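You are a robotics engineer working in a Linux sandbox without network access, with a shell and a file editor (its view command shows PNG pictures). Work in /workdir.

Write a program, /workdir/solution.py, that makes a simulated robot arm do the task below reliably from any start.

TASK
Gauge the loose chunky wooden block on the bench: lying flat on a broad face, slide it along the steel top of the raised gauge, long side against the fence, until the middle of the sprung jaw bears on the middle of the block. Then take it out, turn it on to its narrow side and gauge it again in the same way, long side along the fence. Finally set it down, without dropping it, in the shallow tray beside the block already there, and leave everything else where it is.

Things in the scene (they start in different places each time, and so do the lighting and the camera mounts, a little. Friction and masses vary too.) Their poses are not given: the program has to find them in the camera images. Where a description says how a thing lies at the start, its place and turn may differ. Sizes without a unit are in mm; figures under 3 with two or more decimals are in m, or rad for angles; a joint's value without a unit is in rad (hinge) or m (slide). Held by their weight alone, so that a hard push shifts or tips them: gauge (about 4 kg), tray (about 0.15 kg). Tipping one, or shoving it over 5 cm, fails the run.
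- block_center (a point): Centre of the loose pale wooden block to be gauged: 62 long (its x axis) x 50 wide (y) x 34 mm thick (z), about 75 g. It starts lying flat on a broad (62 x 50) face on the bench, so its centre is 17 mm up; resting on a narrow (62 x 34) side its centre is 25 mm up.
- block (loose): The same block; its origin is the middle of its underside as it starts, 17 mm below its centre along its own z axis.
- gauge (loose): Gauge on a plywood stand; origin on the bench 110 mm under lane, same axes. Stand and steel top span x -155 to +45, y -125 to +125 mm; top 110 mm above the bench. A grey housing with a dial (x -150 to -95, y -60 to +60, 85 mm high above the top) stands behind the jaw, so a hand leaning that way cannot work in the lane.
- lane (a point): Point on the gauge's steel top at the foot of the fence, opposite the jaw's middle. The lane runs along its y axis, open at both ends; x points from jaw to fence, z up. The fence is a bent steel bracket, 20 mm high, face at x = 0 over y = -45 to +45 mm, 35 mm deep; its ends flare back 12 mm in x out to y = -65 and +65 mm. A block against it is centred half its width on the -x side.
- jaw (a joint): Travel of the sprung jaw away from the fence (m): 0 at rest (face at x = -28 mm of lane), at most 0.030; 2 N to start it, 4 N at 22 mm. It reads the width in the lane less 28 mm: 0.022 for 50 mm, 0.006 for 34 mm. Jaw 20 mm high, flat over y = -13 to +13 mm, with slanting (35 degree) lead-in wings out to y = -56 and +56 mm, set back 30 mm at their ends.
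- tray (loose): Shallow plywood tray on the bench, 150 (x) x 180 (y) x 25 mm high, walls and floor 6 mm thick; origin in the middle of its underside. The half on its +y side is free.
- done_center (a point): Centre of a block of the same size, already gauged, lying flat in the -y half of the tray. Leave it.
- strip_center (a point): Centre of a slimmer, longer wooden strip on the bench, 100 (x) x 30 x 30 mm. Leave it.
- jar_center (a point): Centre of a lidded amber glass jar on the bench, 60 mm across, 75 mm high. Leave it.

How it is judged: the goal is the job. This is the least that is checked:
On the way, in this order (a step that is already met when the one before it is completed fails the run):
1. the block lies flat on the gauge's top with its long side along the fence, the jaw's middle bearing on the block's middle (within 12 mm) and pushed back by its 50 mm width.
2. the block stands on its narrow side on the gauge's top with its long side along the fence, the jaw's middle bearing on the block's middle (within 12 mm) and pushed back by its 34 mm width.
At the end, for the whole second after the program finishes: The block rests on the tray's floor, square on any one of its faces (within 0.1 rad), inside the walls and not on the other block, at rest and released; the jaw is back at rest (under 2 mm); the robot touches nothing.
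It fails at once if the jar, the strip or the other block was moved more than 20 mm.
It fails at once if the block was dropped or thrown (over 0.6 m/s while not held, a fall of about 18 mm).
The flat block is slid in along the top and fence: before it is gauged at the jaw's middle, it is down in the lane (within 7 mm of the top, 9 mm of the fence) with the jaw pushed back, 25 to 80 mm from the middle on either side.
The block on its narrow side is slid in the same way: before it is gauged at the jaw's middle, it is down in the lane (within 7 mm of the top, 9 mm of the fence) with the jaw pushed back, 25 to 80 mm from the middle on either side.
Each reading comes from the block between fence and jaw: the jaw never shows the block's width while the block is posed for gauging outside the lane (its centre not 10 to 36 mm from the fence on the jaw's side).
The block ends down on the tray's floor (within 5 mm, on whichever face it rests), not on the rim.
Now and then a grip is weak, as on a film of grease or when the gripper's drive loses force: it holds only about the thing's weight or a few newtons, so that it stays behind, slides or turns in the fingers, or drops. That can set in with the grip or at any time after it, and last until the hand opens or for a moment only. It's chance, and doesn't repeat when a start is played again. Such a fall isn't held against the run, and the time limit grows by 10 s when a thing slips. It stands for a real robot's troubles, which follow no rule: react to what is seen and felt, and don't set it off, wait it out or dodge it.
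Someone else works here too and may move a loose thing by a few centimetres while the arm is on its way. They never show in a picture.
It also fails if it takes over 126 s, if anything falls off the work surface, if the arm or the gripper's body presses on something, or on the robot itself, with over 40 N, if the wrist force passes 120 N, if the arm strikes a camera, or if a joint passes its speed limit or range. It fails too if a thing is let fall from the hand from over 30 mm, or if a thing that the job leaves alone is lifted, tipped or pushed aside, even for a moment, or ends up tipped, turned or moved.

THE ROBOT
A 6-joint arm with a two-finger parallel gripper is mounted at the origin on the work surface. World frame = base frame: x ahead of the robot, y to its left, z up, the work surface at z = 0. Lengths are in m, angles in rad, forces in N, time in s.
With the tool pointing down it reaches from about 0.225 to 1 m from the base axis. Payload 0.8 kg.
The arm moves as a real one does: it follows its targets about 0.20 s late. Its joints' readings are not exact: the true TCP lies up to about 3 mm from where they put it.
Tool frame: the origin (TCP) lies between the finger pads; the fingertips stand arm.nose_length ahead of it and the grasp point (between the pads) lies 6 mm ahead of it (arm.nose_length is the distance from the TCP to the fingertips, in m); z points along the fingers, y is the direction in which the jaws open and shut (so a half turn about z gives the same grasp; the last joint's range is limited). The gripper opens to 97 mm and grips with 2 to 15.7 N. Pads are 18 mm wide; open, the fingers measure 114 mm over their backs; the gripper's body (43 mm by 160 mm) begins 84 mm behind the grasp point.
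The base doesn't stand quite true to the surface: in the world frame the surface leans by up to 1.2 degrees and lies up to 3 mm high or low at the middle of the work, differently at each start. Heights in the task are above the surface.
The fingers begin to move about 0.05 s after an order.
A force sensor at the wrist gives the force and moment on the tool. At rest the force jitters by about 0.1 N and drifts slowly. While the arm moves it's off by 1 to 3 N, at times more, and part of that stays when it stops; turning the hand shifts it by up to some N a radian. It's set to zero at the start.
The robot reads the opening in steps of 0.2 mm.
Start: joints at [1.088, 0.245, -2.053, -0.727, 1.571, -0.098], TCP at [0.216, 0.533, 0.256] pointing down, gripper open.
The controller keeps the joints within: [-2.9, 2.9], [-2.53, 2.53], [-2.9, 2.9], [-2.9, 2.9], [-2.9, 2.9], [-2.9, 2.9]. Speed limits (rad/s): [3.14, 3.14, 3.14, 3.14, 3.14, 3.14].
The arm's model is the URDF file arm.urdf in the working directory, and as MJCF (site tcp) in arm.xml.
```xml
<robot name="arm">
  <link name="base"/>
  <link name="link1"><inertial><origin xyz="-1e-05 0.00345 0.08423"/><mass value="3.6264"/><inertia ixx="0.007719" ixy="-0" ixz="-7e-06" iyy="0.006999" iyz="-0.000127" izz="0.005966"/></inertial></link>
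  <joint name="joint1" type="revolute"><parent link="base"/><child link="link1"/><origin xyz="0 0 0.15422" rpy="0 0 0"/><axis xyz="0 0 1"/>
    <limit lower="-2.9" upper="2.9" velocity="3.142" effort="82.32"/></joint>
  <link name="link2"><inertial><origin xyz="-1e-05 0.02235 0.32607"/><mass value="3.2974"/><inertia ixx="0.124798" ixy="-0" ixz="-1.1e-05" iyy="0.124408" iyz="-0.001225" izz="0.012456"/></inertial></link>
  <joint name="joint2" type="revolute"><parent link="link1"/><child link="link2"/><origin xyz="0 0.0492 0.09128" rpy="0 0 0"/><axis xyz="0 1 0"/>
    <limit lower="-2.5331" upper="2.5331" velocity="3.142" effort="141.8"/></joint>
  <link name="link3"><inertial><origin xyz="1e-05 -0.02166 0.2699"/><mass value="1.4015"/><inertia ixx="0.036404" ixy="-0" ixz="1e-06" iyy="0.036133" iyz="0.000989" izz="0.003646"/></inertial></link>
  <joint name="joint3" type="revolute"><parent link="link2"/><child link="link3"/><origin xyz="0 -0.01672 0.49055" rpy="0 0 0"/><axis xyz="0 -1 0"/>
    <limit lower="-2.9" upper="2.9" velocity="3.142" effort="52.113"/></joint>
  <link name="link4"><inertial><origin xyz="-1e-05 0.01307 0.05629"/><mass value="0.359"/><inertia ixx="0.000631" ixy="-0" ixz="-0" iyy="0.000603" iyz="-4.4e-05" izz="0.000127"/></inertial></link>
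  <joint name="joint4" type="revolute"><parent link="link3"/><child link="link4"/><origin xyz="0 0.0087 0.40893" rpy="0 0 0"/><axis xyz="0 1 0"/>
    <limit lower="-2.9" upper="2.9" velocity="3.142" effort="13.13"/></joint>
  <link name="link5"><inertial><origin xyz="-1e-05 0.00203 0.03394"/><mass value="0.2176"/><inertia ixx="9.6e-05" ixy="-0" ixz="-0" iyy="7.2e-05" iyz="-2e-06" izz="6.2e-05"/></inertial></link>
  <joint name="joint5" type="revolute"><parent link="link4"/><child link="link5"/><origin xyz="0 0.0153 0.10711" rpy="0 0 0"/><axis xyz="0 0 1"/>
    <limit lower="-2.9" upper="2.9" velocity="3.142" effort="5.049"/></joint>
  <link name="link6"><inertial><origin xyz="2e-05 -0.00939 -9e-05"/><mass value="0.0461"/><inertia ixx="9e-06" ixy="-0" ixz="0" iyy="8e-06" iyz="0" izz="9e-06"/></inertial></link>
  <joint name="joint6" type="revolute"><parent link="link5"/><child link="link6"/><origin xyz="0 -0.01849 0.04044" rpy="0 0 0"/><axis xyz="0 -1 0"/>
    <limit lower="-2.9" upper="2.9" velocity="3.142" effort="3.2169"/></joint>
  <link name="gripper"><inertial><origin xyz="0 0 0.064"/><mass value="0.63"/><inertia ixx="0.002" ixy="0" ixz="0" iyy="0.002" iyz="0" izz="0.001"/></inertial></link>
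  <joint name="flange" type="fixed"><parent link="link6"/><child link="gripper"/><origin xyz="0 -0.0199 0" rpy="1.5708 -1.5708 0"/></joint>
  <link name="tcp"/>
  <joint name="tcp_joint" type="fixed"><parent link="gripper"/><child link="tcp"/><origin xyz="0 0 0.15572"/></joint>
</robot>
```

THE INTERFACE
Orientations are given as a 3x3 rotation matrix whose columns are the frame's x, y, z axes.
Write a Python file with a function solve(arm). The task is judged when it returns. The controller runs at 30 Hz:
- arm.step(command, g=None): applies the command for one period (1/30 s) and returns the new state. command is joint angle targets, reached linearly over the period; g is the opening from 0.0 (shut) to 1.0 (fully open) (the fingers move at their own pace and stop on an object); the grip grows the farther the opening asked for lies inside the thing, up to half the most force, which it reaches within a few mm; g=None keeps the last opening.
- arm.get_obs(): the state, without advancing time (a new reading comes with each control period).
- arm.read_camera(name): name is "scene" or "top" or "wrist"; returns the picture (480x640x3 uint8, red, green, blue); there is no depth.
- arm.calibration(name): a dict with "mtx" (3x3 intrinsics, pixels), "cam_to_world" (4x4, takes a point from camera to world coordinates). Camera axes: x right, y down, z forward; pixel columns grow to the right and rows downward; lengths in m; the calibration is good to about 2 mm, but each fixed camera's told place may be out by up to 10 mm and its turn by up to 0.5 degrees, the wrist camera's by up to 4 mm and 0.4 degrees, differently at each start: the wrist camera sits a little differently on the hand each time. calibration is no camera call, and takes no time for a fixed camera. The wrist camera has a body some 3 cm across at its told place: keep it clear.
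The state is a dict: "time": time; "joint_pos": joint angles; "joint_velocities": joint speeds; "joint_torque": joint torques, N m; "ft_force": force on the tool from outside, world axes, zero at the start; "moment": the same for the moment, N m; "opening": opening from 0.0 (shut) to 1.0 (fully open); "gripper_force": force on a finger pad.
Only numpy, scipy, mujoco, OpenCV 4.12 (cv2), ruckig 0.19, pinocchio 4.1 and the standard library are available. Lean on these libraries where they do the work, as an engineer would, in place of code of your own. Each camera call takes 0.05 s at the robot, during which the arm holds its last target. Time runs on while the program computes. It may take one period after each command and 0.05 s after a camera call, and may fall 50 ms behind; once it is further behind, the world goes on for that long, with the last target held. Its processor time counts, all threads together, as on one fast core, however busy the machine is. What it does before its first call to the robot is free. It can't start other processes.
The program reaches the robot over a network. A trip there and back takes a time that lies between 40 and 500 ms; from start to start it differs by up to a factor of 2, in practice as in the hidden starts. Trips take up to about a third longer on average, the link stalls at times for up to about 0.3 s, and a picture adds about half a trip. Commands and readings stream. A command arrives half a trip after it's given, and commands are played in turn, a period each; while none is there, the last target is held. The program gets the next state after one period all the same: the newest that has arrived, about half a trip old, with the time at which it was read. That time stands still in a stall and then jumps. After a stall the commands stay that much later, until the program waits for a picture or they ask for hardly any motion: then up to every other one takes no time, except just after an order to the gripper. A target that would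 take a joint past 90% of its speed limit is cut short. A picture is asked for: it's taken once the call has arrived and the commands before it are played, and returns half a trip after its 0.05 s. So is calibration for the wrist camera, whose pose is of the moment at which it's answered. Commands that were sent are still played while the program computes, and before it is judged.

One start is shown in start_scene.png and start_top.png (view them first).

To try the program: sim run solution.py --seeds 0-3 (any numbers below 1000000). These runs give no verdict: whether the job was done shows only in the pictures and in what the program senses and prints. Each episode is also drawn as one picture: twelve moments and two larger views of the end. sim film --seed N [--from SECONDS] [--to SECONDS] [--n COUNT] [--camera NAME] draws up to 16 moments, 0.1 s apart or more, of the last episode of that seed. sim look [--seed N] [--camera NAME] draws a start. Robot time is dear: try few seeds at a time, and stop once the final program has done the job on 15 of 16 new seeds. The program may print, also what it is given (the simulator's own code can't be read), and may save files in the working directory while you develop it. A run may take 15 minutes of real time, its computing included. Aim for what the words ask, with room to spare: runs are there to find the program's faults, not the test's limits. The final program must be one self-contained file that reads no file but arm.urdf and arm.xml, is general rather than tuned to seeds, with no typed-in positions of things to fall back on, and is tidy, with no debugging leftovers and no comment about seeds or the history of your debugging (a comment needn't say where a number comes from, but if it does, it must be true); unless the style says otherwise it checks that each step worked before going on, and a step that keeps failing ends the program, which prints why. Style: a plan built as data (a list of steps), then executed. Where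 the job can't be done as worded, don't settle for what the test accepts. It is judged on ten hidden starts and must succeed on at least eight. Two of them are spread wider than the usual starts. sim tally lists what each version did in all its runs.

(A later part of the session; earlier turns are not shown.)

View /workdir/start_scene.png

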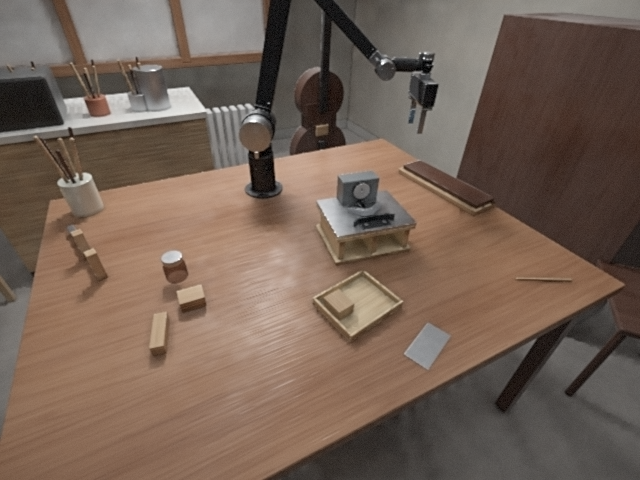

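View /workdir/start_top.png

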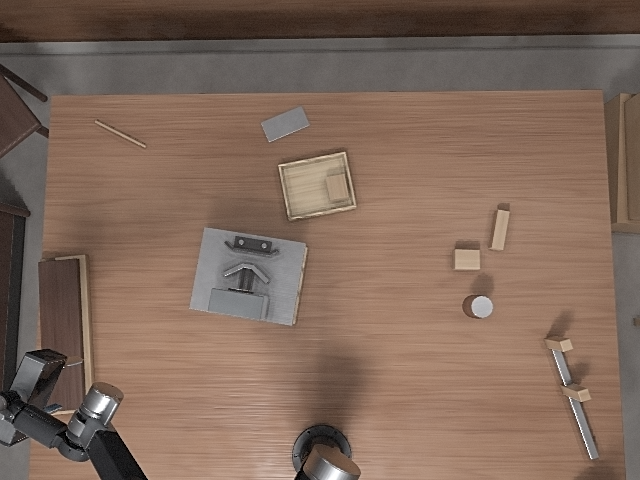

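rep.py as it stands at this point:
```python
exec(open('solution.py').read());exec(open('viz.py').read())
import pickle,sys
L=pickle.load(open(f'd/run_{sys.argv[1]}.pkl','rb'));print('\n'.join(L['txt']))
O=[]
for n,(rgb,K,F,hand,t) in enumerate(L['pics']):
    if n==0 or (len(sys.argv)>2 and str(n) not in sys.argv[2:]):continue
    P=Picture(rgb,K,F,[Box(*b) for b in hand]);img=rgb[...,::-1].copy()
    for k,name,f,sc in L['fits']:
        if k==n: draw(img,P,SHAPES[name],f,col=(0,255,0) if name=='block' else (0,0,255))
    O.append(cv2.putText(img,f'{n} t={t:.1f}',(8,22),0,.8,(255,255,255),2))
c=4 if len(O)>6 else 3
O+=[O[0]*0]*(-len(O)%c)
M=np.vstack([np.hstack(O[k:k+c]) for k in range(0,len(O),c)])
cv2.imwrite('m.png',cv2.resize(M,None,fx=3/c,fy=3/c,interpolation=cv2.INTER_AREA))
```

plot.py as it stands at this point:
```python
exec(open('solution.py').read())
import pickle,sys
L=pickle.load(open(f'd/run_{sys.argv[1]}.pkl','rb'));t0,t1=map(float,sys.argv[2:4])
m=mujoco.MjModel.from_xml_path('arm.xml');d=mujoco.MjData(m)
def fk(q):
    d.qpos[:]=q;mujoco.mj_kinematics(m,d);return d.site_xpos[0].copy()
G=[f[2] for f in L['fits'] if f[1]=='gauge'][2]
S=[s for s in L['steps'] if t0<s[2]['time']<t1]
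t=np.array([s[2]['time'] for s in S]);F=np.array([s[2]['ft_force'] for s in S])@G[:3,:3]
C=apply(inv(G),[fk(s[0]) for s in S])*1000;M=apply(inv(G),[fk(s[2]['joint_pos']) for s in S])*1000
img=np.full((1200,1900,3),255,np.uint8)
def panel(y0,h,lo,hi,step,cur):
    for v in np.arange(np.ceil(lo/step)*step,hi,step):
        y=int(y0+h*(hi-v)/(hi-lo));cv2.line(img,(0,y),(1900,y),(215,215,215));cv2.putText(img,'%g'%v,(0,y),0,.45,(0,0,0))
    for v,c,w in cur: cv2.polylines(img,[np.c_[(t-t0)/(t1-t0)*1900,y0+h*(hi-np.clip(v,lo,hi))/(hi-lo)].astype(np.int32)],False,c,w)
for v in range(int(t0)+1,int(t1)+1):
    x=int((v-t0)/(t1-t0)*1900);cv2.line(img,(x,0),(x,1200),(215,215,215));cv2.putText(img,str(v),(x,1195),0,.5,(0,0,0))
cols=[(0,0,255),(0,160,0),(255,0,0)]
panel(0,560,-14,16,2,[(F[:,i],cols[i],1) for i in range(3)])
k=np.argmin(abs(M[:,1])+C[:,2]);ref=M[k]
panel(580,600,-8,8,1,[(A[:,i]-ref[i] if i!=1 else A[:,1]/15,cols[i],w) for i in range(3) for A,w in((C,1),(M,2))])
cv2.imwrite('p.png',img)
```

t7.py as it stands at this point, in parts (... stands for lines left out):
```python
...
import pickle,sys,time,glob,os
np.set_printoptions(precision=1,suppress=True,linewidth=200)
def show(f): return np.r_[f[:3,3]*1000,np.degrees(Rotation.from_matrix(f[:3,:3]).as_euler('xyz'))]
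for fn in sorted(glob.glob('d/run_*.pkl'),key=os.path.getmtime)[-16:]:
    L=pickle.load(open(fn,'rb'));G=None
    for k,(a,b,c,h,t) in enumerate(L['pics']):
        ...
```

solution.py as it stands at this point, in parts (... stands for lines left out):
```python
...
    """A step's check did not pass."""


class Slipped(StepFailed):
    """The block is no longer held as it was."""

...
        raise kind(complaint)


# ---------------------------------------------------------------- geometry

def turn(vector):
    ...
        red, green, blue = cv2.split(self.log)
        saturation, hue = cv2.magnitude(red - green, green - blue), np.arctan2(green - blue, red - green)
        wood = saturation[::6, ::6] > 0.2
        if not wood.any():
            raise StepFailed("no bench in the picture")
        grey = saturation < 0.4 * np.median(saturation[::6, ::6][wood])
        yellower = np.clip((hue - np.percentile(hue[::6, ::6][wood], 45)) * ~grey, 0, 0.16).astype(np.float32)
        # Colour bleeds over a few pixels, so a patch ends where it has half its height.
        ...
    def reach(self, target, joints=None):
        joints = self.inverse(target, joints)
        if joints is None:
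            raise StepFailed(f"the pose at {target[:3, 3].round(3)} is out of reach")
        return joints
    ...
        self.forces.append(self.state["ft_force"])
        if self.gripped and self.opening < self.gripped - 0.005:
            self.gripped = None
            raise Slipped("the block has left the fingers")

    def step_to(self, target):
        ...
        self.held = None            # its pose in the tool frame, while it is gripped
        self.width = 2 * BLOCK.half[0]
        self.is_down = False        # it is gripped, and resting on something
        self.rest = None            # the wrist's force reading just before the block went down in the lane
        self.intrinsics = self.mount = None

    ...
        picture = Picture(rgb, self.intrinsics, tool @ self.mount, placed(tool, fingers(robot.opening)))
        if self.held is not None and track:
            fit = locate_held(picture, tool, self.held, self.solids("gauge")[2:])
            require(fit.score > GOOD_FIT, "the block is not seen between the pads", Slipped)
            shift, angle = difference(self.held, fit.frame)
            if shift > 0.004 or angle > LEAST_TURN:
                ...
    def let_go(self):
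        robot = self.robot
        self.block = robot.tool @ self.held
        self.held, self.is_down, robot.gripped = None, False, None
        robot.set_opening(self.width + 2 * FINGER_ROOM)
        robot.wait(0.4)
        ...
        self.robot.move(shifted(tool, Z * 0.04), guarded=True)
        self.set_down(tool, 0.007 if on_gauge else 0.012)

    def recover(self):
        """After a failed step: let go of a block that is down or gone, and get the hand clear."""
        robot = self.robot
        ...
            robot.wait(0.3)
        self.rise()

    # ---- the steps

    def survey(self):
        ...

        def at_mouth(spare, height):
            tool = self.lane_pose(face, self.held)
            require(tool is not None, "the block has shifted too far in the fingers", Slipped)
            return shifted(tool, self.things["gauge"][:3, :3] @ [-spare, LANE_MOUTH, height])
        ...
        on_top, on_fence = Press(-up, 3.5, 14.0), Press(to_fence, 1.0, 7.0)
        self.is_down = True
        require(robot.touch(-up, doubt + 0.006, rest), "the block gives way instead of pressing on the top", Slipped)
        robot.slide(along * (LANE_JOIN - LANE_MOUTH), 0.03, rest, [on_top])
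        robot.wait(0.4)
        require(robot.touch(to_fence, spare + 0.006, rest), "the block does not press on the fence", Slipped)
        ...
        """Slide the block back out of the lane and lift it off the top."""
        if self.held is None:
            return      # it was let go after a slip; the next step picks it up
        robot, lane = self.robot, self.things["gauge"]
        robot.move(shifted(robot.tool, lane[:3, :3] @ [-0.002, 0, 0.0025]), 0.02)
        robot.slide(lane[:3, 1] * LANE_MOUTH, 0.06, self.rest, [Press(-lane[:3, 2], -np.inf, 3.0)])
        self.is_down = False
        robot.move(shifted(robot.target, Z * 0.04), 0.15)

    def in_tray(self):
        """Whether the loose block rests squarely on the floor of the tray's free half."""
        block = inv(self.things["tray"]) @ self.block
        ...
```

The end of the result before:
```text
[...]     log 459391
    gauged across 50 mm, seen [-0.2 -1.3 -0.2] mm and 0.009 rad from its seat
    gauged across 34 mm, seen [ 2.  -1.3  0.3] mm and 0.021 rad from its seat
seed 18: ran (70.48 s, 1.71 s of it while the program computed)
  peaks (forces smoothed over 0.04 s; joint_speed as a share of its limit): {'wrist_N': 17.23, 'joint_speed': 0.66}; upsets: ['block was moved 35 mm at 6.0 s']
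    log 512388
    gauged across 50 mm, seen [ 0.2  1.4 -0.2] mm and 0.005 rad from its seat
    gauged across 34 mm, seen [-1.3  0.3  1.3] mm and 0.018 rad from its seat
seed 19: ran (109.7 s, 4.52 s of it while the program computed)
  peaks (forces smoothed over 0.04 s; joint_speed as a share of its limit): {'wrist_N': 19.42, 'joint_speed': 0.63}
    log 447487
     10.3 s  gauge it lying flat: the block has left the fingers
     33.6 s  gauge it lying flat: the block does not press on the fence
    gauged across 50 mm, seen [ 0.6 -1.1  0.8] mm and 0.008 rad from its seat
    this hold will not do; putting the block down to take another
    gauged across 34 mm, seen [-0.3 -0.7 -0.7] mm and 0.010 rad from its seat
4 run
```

```bash
cd /workdir && grep -A14 "seed 19: ran" out.txt; python rep.py 447487; python plot.py 447487 7 35
```

View /workdir/m.png

View /workdir/p.png

```text
seed 19: ran (109.7 s, 4.52 s of it while the program computed)
  peaks (forces smoothed over 0.04 s; joint_speed as a share of its limit): {'wrist_N': 19.42, 'joint_speed': 0.63}
  printed:
    log 447487
      0.0 s  survey the bench: done
     10.0 s  pick up the block: done
     10.3 s  gauge it lying flat: the block has left the fingers
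     33.6 s  gauge it lying flat: the block does not press on the fence
    gauged across 50 mm, seen [ 0.6 -1.1  0.8] mm and 0.008 rad from its seat
     56.1 s  gauge it lying flat: done
     59.3 s  take it out: done
    this hold will not do; putting the block down to take another
    gauged across 34 mm, seen [-0.3 -0.7 -0.7] mm and 0.010 rad from its seat
     92.3 s  gauge it on its narrow side: done
     95.6 s  take it out again: done
0.0 mount [ 1.5  1.8 -0.3] 0.83
0.0 pic 1 block [ 654.3 -175.    23.4   -0.     0.   177. ] 0.72
0.0 pic 1 block [700.7 -45.6  23.8  -0.   -0.  178.1] 0.66
0.0 pic 1 survey gauge [660.7 295.  110.6   0.   -0.  -12.5] 1.00
0.0 pic 1 survey tray [ 662.1 -111.4    0.3   -0.    -0.     1.3] 1.00
0.0 pic 1 survey jar [ 595.5 -450.3   -0.     0.     0.   -90. ] 1.00
0.0 pic 1 survey strip [ 424.6 -318.3    0.     0.    -0.    72.8] 1.00
0.0 pic 1 survey block [ 588.1 -352.5   17.    -0.    -0.   -88.2] 1.00
>>   0.0 s  survey the bench: done
0.0 grasp (array([ 580.6, -352.8,   27.6,  180. ,  -20. ,    1.8]), np.float64(0.062), np.float64(20.0)) cpu 0.02
4.5 pic 2 jar [ 588.9 -465.6   -3.5    0.     0.1  -90. ] 0.90
4.5 pic 2 block [ 584.5 -367.6   12.3   -0.     0.    95.2] 1.32
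4.5 grasp (array([ 577. , -368.3,   22.9,  180. ,  -20. ,    5.2]), np.float64(0.062), np.float64(20.0)) cpu 0.02
7.0 pic 3 block [ 582.8 -366.5    9.     0.     0.1  -84.4] 1.11
7.0 pic 3 recheck [ 582.8 -366.5    9.    -0.    -0.1   95.6] 0.80
>>  10.0 s  pick up the block: done
>>  10.3 s  gauge it lying flat: the block has left the fingers
12.2 grasp (array([ 577.2, -369. ,   51. ,  179.9,  -20.2,    5.6]), np.float64(0.062), np.float64(20.0)) cpu 0.02
13.4 pic 4 jar [ 589.3 -466.5   -9.2    0.     0.2  -90. ] 0.98
13.4 pic 4 block [ 585.  -369.1   13.    -0.     0.    95.2] 1.30
13.4 grasp (array([ 577.4, -369.8,   23.6,  180. ,  -20. ,    5.2]), np.float64(0.062), np.float64(20.0)) cpu 0.02
15.8 pic 5 block [ 582.9 -369.     9.4   -0.1    0.    95.4] 1.11
15.8 pic 5 recheck [ 582.9 -369.     9.4   -0.1    0.    95.4] 0.80
22.6 pic 6 held [   4.1    0.5   11.1 -160.     0.   -90. ] 0.87
22.6 pic 6 gauge [659.9 286.6 112.4   1.1  -0.9 -13.3] 0.82
24.6 pic 7 held [   3.8    0.4   11.4 -160.     0.   -90. ] 0.90
24.6 pic 7 gauge [660.1 284.7 112.8   1.1  -0.9 -13.4] 0.77
28.0 touch [ 0.  0. -1.] True 3.9 mm
29.6 slide give [1.3] press [0.2]
33.6 touch [ 1.  -0.2  0. ] False 9.0 mm
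>>  33.6 s  gauge it lying flat: the block does not press on the fence
35.4 grasp (array([ 618.9,  243.2,  137.5, -178.9,  -21. ,  -13.5]), np.float64(0.062), np.float64(21.0)) cpu 0.18
36.6 pic 8 gauge [660.2 287.2 111.1   0.7  -0.9 -13.2] 0.87
36.6 pic 8 block [621.1 215.7 127.8   0.   -0.   85.2] 1.27
36.6 pic 8 block [630.  211.5 166.1  90.   -0.   84.7] 0.96
36.6 grasp (array([ 619. ,  215.9,  138.5, -180. ,  -20. ,   -4.8]), np.float64(0.062), np.float64(20.0)) cpu 0.13
39.3 pic 9 recheck [620.6 214.5 126.7   0.1  -0.1  85.7] 0.90
43.0 pic 10 held [  -2.2    0.3   10.3 -160.    -0.   -90. ] 0.75
43.0 pic 10 gauge [660.7 285.9 114.1   0.7  -0.8 -13.4] 0.77
44.6 pic 11 held [  -2.3    0.2   10.4 -160.    -0.   -90. ] 0.80
44.6 pic 11 gauge [659.7 286.2 111.5   0.7  -0.9 -13.3] 0.84
47.9 touch [ 0.  0. -1.] True 3.7 mm
49.5 slide give [0.] press [6.3]
51.6 touch [ 1.  -0.2  0. ] True 2.2 mm
55.2 slide give [0.3 0. ] press [2.2 9.2]
56.1 pic 12 held [  -0.7    0.9    7.9 -160.    -0.   -90. ] 0.78
56.1 pic 12 seat gauge [658.4 285.7 112.9   0.9  -0.9 -13.4] 0.88
>> gauged across 50 mm, seen [ 0.6 -1.1  0.8] mm and 0.008 rad from its seat
>>  56.1 s  gauge it lying flat: done
58.7 slide give [-1.1] press [0.]
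>>  59.3 s  take it out: done
>> this hold will not do; putting the block down to take another
64.9 touch [-0. -0. -1.] True 6.7 mm
66.3 grasp (array([ 609.9,  206.2,  145.6, -179.3,  -20.9,  -13.5]), np.float64(0.062), np.float64(21.0)) cpu 0.02
69.8 pic 13 gauge [661.5 285.8 113.1   0.5  -0.9 -13.4] 0.75
69.8 pic 13 block [580.6 166.4  17.4   0.    0.   69.4] 0.00
69.8 pic 13 block [614.3 205.  141.8  90.   -0.   75.8] 0.95
69.8 pic 13 block [615.2 204.5 146.8  90.    0.   75.2] 1.02
69.8 pic 13 block [ 616.1  199.2  151.6 -149.5   90.    16.7] 0.98
69.8 pic 13 block [614.6 204.7 146.1  89.9   0.   75. ] 1.04
69.8 pic 13 block [604.2 207.6 146.6 115.7  -0.8  75.9] 1.09
69.8 pic 13 block [605.1 207.7 139.4 111.4   3.3  76.4] 1.12
69.8 grasp (array([612.6, 205.2, 156.7, 180. , -20.1, -15. ]), np.float64(0.062), np.float64(20.0)) cpu 0.02
72.8 pic 14 recheck [613.  206.7 134.   89.8   0.   75.9] 0.89
72.8 grasp (array([610.9, 207.2, 144.6, 180. , -20.2, -14. ]), np.float64(0.062), np.float64(20.0)) cpu 0.02
74.1 pic 15 recheck [613.  206.7 134.5  89.8   0.   75.9] 0.92
78.1 pic 16 held [ -2.5   0.3  10.6 -70.   -0.  -90. ] 0.84
78.1 pic 16 gauge [660.7 286.1 114.2   0.5  -0.9 -13.4] 0.82
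79.5 pic 17 held [ -2.4   0.3  10.6 -70.    0.  -90. ] 0.84
79.5 pic 17 gauge [660.9 285.3 110.1   0.4  -1.  -13.4] 0.82
83.9 touch [ 0.  0. -1.] True 6.5 mm
85.5 slide give [0.] press [8.6]
86.7 touch [ 1.  -0.2  0. ] True 1.3 mm
91.4 slide give [-0.7 -0.2] press [ 7.  12.4]
92.3 pic 18 held [ -2.4   0.6   8.8 -70.    0.  -90. ] 0.79
92.3 pic 18 seat gauge [658.5 286.  112.7   0.7  -0.9 -13.4] 0.83
>> gauged across 34 mm, seen [-0.3 -0.7 -0.7] mm and 0.010 rad from its seat
>>  92.3 s  gauge it on its narrow side: done
95.1 slide give [-1.5] press [0.3]
>>  95.6 s  take it out again: done
98.1 pic 19 held [ -2.4   0.6   9.3 -70.    0.  -90.1] 0.86
98.1 pic 19 tray [ 657.6 -124.8   -1.2   -0.2   -0.7    0.4] 0.86
98.1 pic 19 block [ 649.5 -172.7   18.6    0.1    0.   179.3] 0.92
98.1 pic 19 block [ 640.3  -58.9   34.2   -0.     0.  -179.7] 0.71
101.0 pic 20 tray [ 657.1 -123.3   -2.1   -0.1   -0.7    0.4] 0.79
105.4 touch [-0. -0. -1.] True 8.4 mm
108.2 pic 21 recheck [659.6 -85.7  28.6  89.7  -0.9   0.5] 0.76
>> 108.2 s  set it down in the tray: done
```

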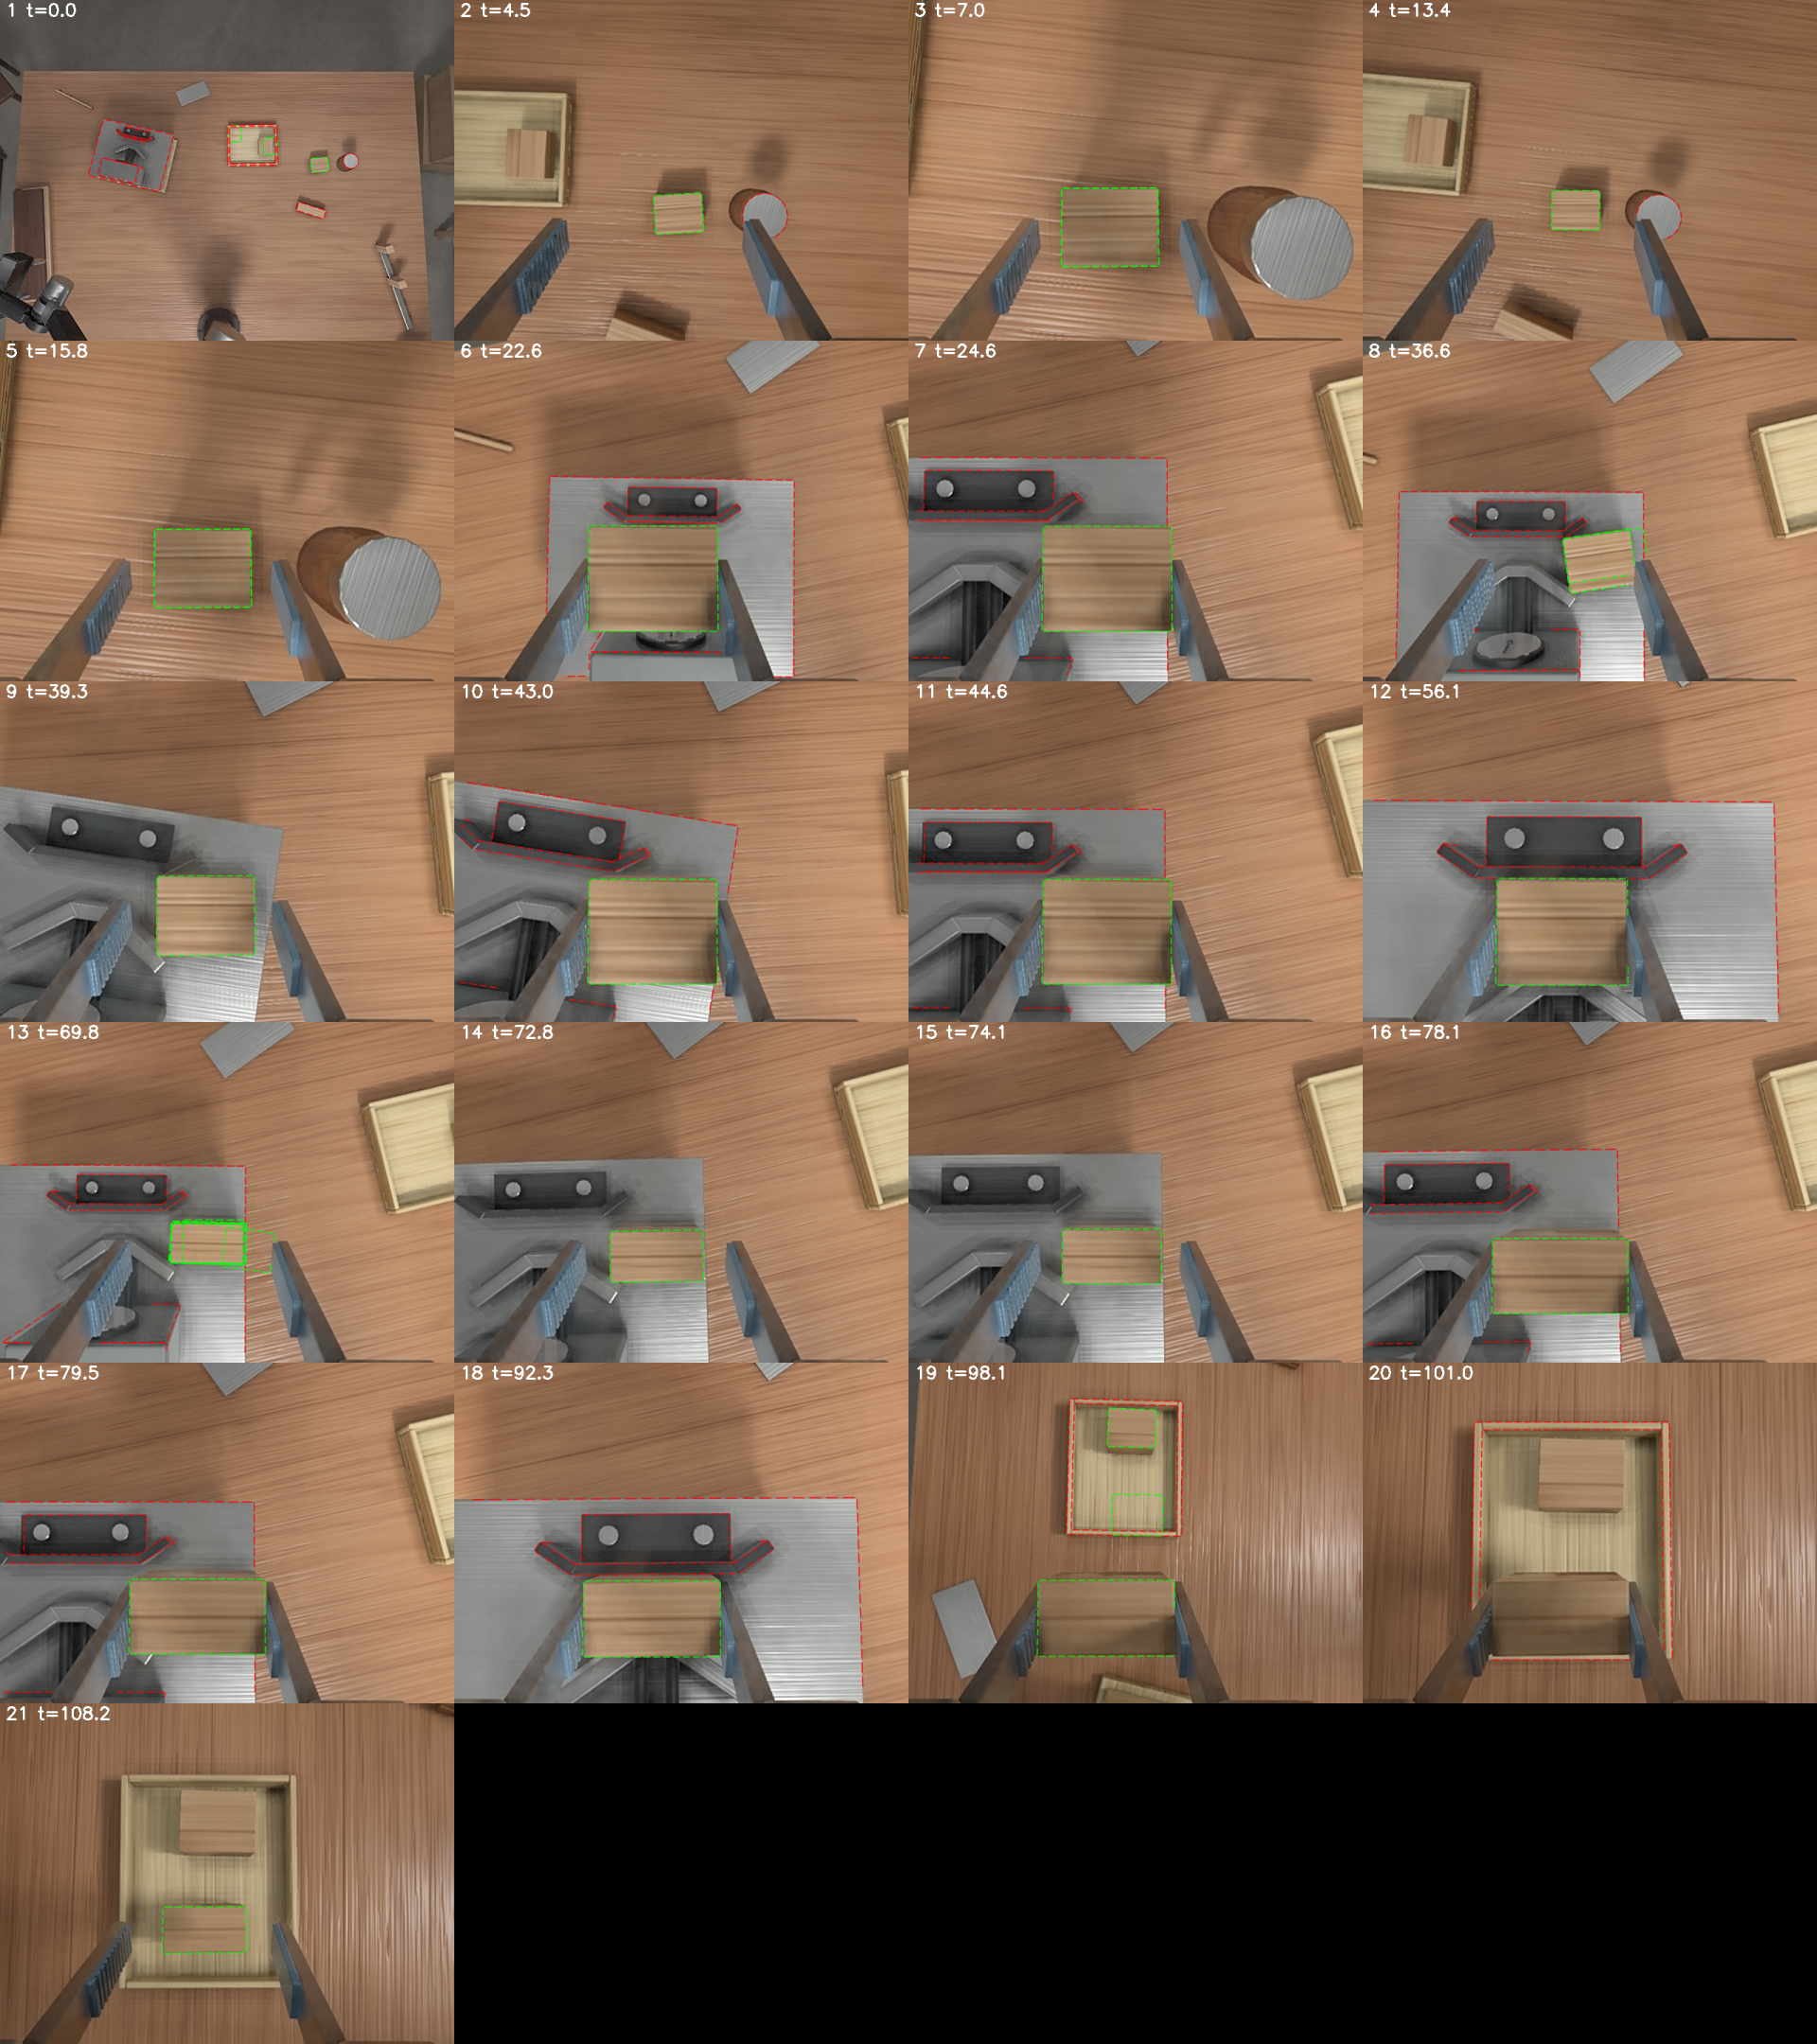

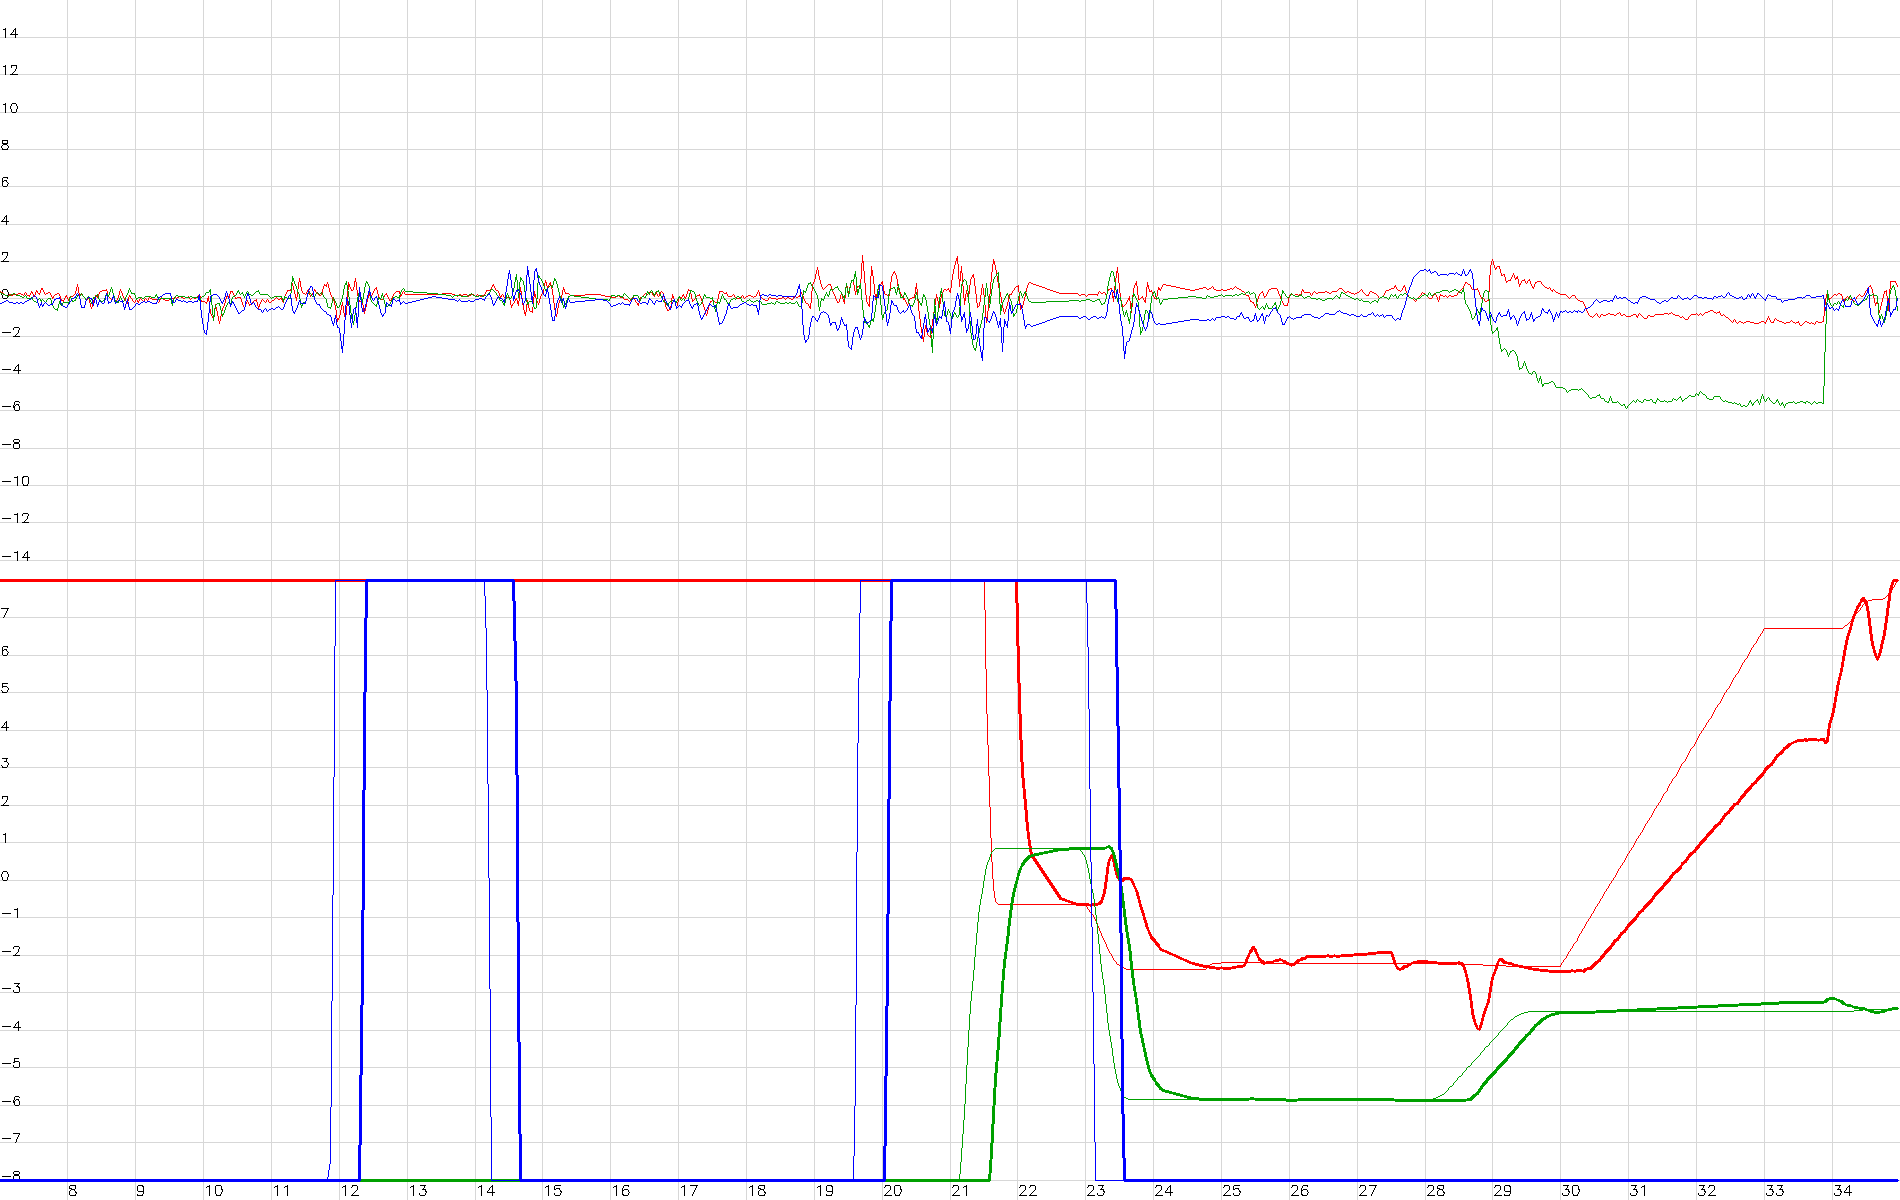

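```bash
cd /workdir && cat > e.py <<'EOF'
exec(open('ed.py').read())
cut("class Slipped(","# ---------------------------------------------------------------- geometry",'''def require(condition, complaint):
    if not condition:
        raise StepFailed(complaint)


''')
s=s.replace(", Slipped)",")").replace("raise Slipped(","raise StepFailed(")
rep('''        if not wood.any():
            raise StepFailed("no bench in the picture")
''','''        require(wood.any(), "no bench in the picture")
''')
cut("    def recover(self):","    # ---- the steps",'''    def back_out(self, lift):
        """Ease the block off the fence and the top, and slide it back to the lane's mouth."""
        robot, lane = self.robot, self.things["gauge"]
        self.in_lane = False
        robot.move(shifted(robot.tool, lane[:3, :3] @ [-0.002, 0, lift]), 0.02)
        way = LANE_MOUTH - apply(inv(lane), robot.target[:3, 3])[1]
        robot.slide(lane[:3, 1] * way, 0.06, self.rest, [Press(-lane[:3, 2], -np.inf, 3.0)])

    def recover(self):
        """After a failed step: let go of a block that is down or gone, and get the hand clear."""
        robot = self.robot
        if self.in_lane and robot.gripped:
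            self.back_out(0.0005)       # let go in the lane, it would be pushed out by the jaw
            robot.wait(0.3)
        if self.held is not None and (self.is_down or robot.gripped is None):
            self.let_go()
        elif self.held is None:
            robot.set_opening(max(robot.opening, self.width + 2 * FINGER_ROOM))
            robot.wait(0.3)
        self.rise()

''')
cut("        robot, lane = self.robot, self.things[\"gauge\"]\n        robot.move(shifted(robot.tool, lane[:3, :3] @ [-0.002, 0, 0.0025])","    def in_tray",'''        self.back_out(0.0025)
        self.is_down = False
        self.robot.move(shifted(self.robot.target, Z * 0.04), 0.15)

''')
rep('''        robot.slide(along * (LANE_JOIN''','''        self.in_lane = True
        robot.slide(along * (LANE_JOIN''')
rep('''        self.rest = None  ''','''        self.in_lane = False        # it is gripped, and has been slid in from the lane's mouth
        self.rest = None  ''')
rep("self.held, self.is_down, robot.gripped = None, False, None","self.held = robot.gripped = None\n        self.is_down = self.in_lane = False")
rep("TRIES = 4","TRIES = 5")
save()
EOF
python e.py; cat > t9.py <<'EOF'
exec(open('solution.py').read())
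import pickle,glob,os
np.set_printoptions(precision=2,suppress=True,linewidth=200)
def face_score(P,frame):
    return locate_block(P,apply(frame,[0,-.045,0]),frame[2,3]+TRAY_FLOOR,[FLAT],radius=.02,count=5).score
def sc2(P,frame):
    f=locate_block(P,apply(frame,[0,-.045,0]),frame[2,3]+TRAY_FLOOR,[FLAT],radius=.02,count=5)
    return f.score,(inv(frame)@f.frame)[2,3]*1000-23
def sc3(P,frame):
    return locate_block(P,apply(frame,[0,-.045,0]),frame[2,3]+TRAY_FLOOR,[FLAT],placed(frame,TRAY[1:]),radius=.02,count=5).score
for fn in sorted(glob.glob('d/run_*.pkl'),key=os.path.getmtime):
    L=pickle.load(open(fn,'rb'))
    for k,(a,b,c,h,t) in enumerate(L['pics']):
        T=[f[2] for f in L['fits'] if f[1]=='tray' and f[0]==k]
        if T and len(h)==3 and c[2,3]>.35 and t>40:
            P=Picture(a,b,c,[Box(*x) for x in h]);fr=spun(T[0],(0,np.pi))
            if fr[0][1,1]<0: fr=fr[::-1]
            print(fn[6:12],np.array([sc2(P,f) for f in fr]).T.ravel(),np.array([sc3(P,f) for f in fr]))
EOF
python t9.py
```

```text
256672 [ 0.85  0.43 -4.31 -0.71] [0.85 0.43]
156944 [  0.91   0.54 -13.06   0.25] [0.91 0.54]
369177 [ 0.82  0.37 -2.95  2.61] [0.82 0.37]
388309 [  0.96   0.61  -4.72 -12.08] [0.96 0.59]
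975785 [ 0.99  0.7  -0.68 14.02] [0.99 0.62]
775069 [ 0.86  0.65 -2.9   2.46] [0.86 0.65]
750441 [0.98 0.6  0.43 2.09] [0.98 0.6 ]
861268 [ 0.99  0.63 -1.7   1.91] [0.99 0.63]
795076 [ 0.93  0.73 -1.18  4.23] [0.93 0.6 ]
831155 [ 0.99  0.71  1.54 -2.03] [0.99 0.52]
795972 [ 0.96  0.67 -2.6  12.44] [0.96 0.54]
832299 [ 0.97  0.6  -0.57 -2.05] [0.97 0.6 ]
844804 [ 0.77  0.65 -2.09  2.21] [0.77 0.65]
052559 [ 0.97  0.69  1.59 12.04] [0.97 0.65]
222983 [  0.84   0.61  -1.41 -11.63] [0.84 0.57]
741276 [ 0.92  0.6  -2.4  11.96] [0.92 0.6 ]
337228 [ 0.8   0.64 -2.96 11.48] [0.8  0.64]
459391 [  0.95   0.7   -4.02 -12.46] [0.95 0.57]
512388 [ 0.82  0.71 -4.44 -5.25] [0.82 0.7 ]
504398 [ 0.84  0.6  -0.17  2.94] [0.84 0.6 ]
447487 [ 0.92  0.71 -3.22 11.94] [0.92 0.  ]
```

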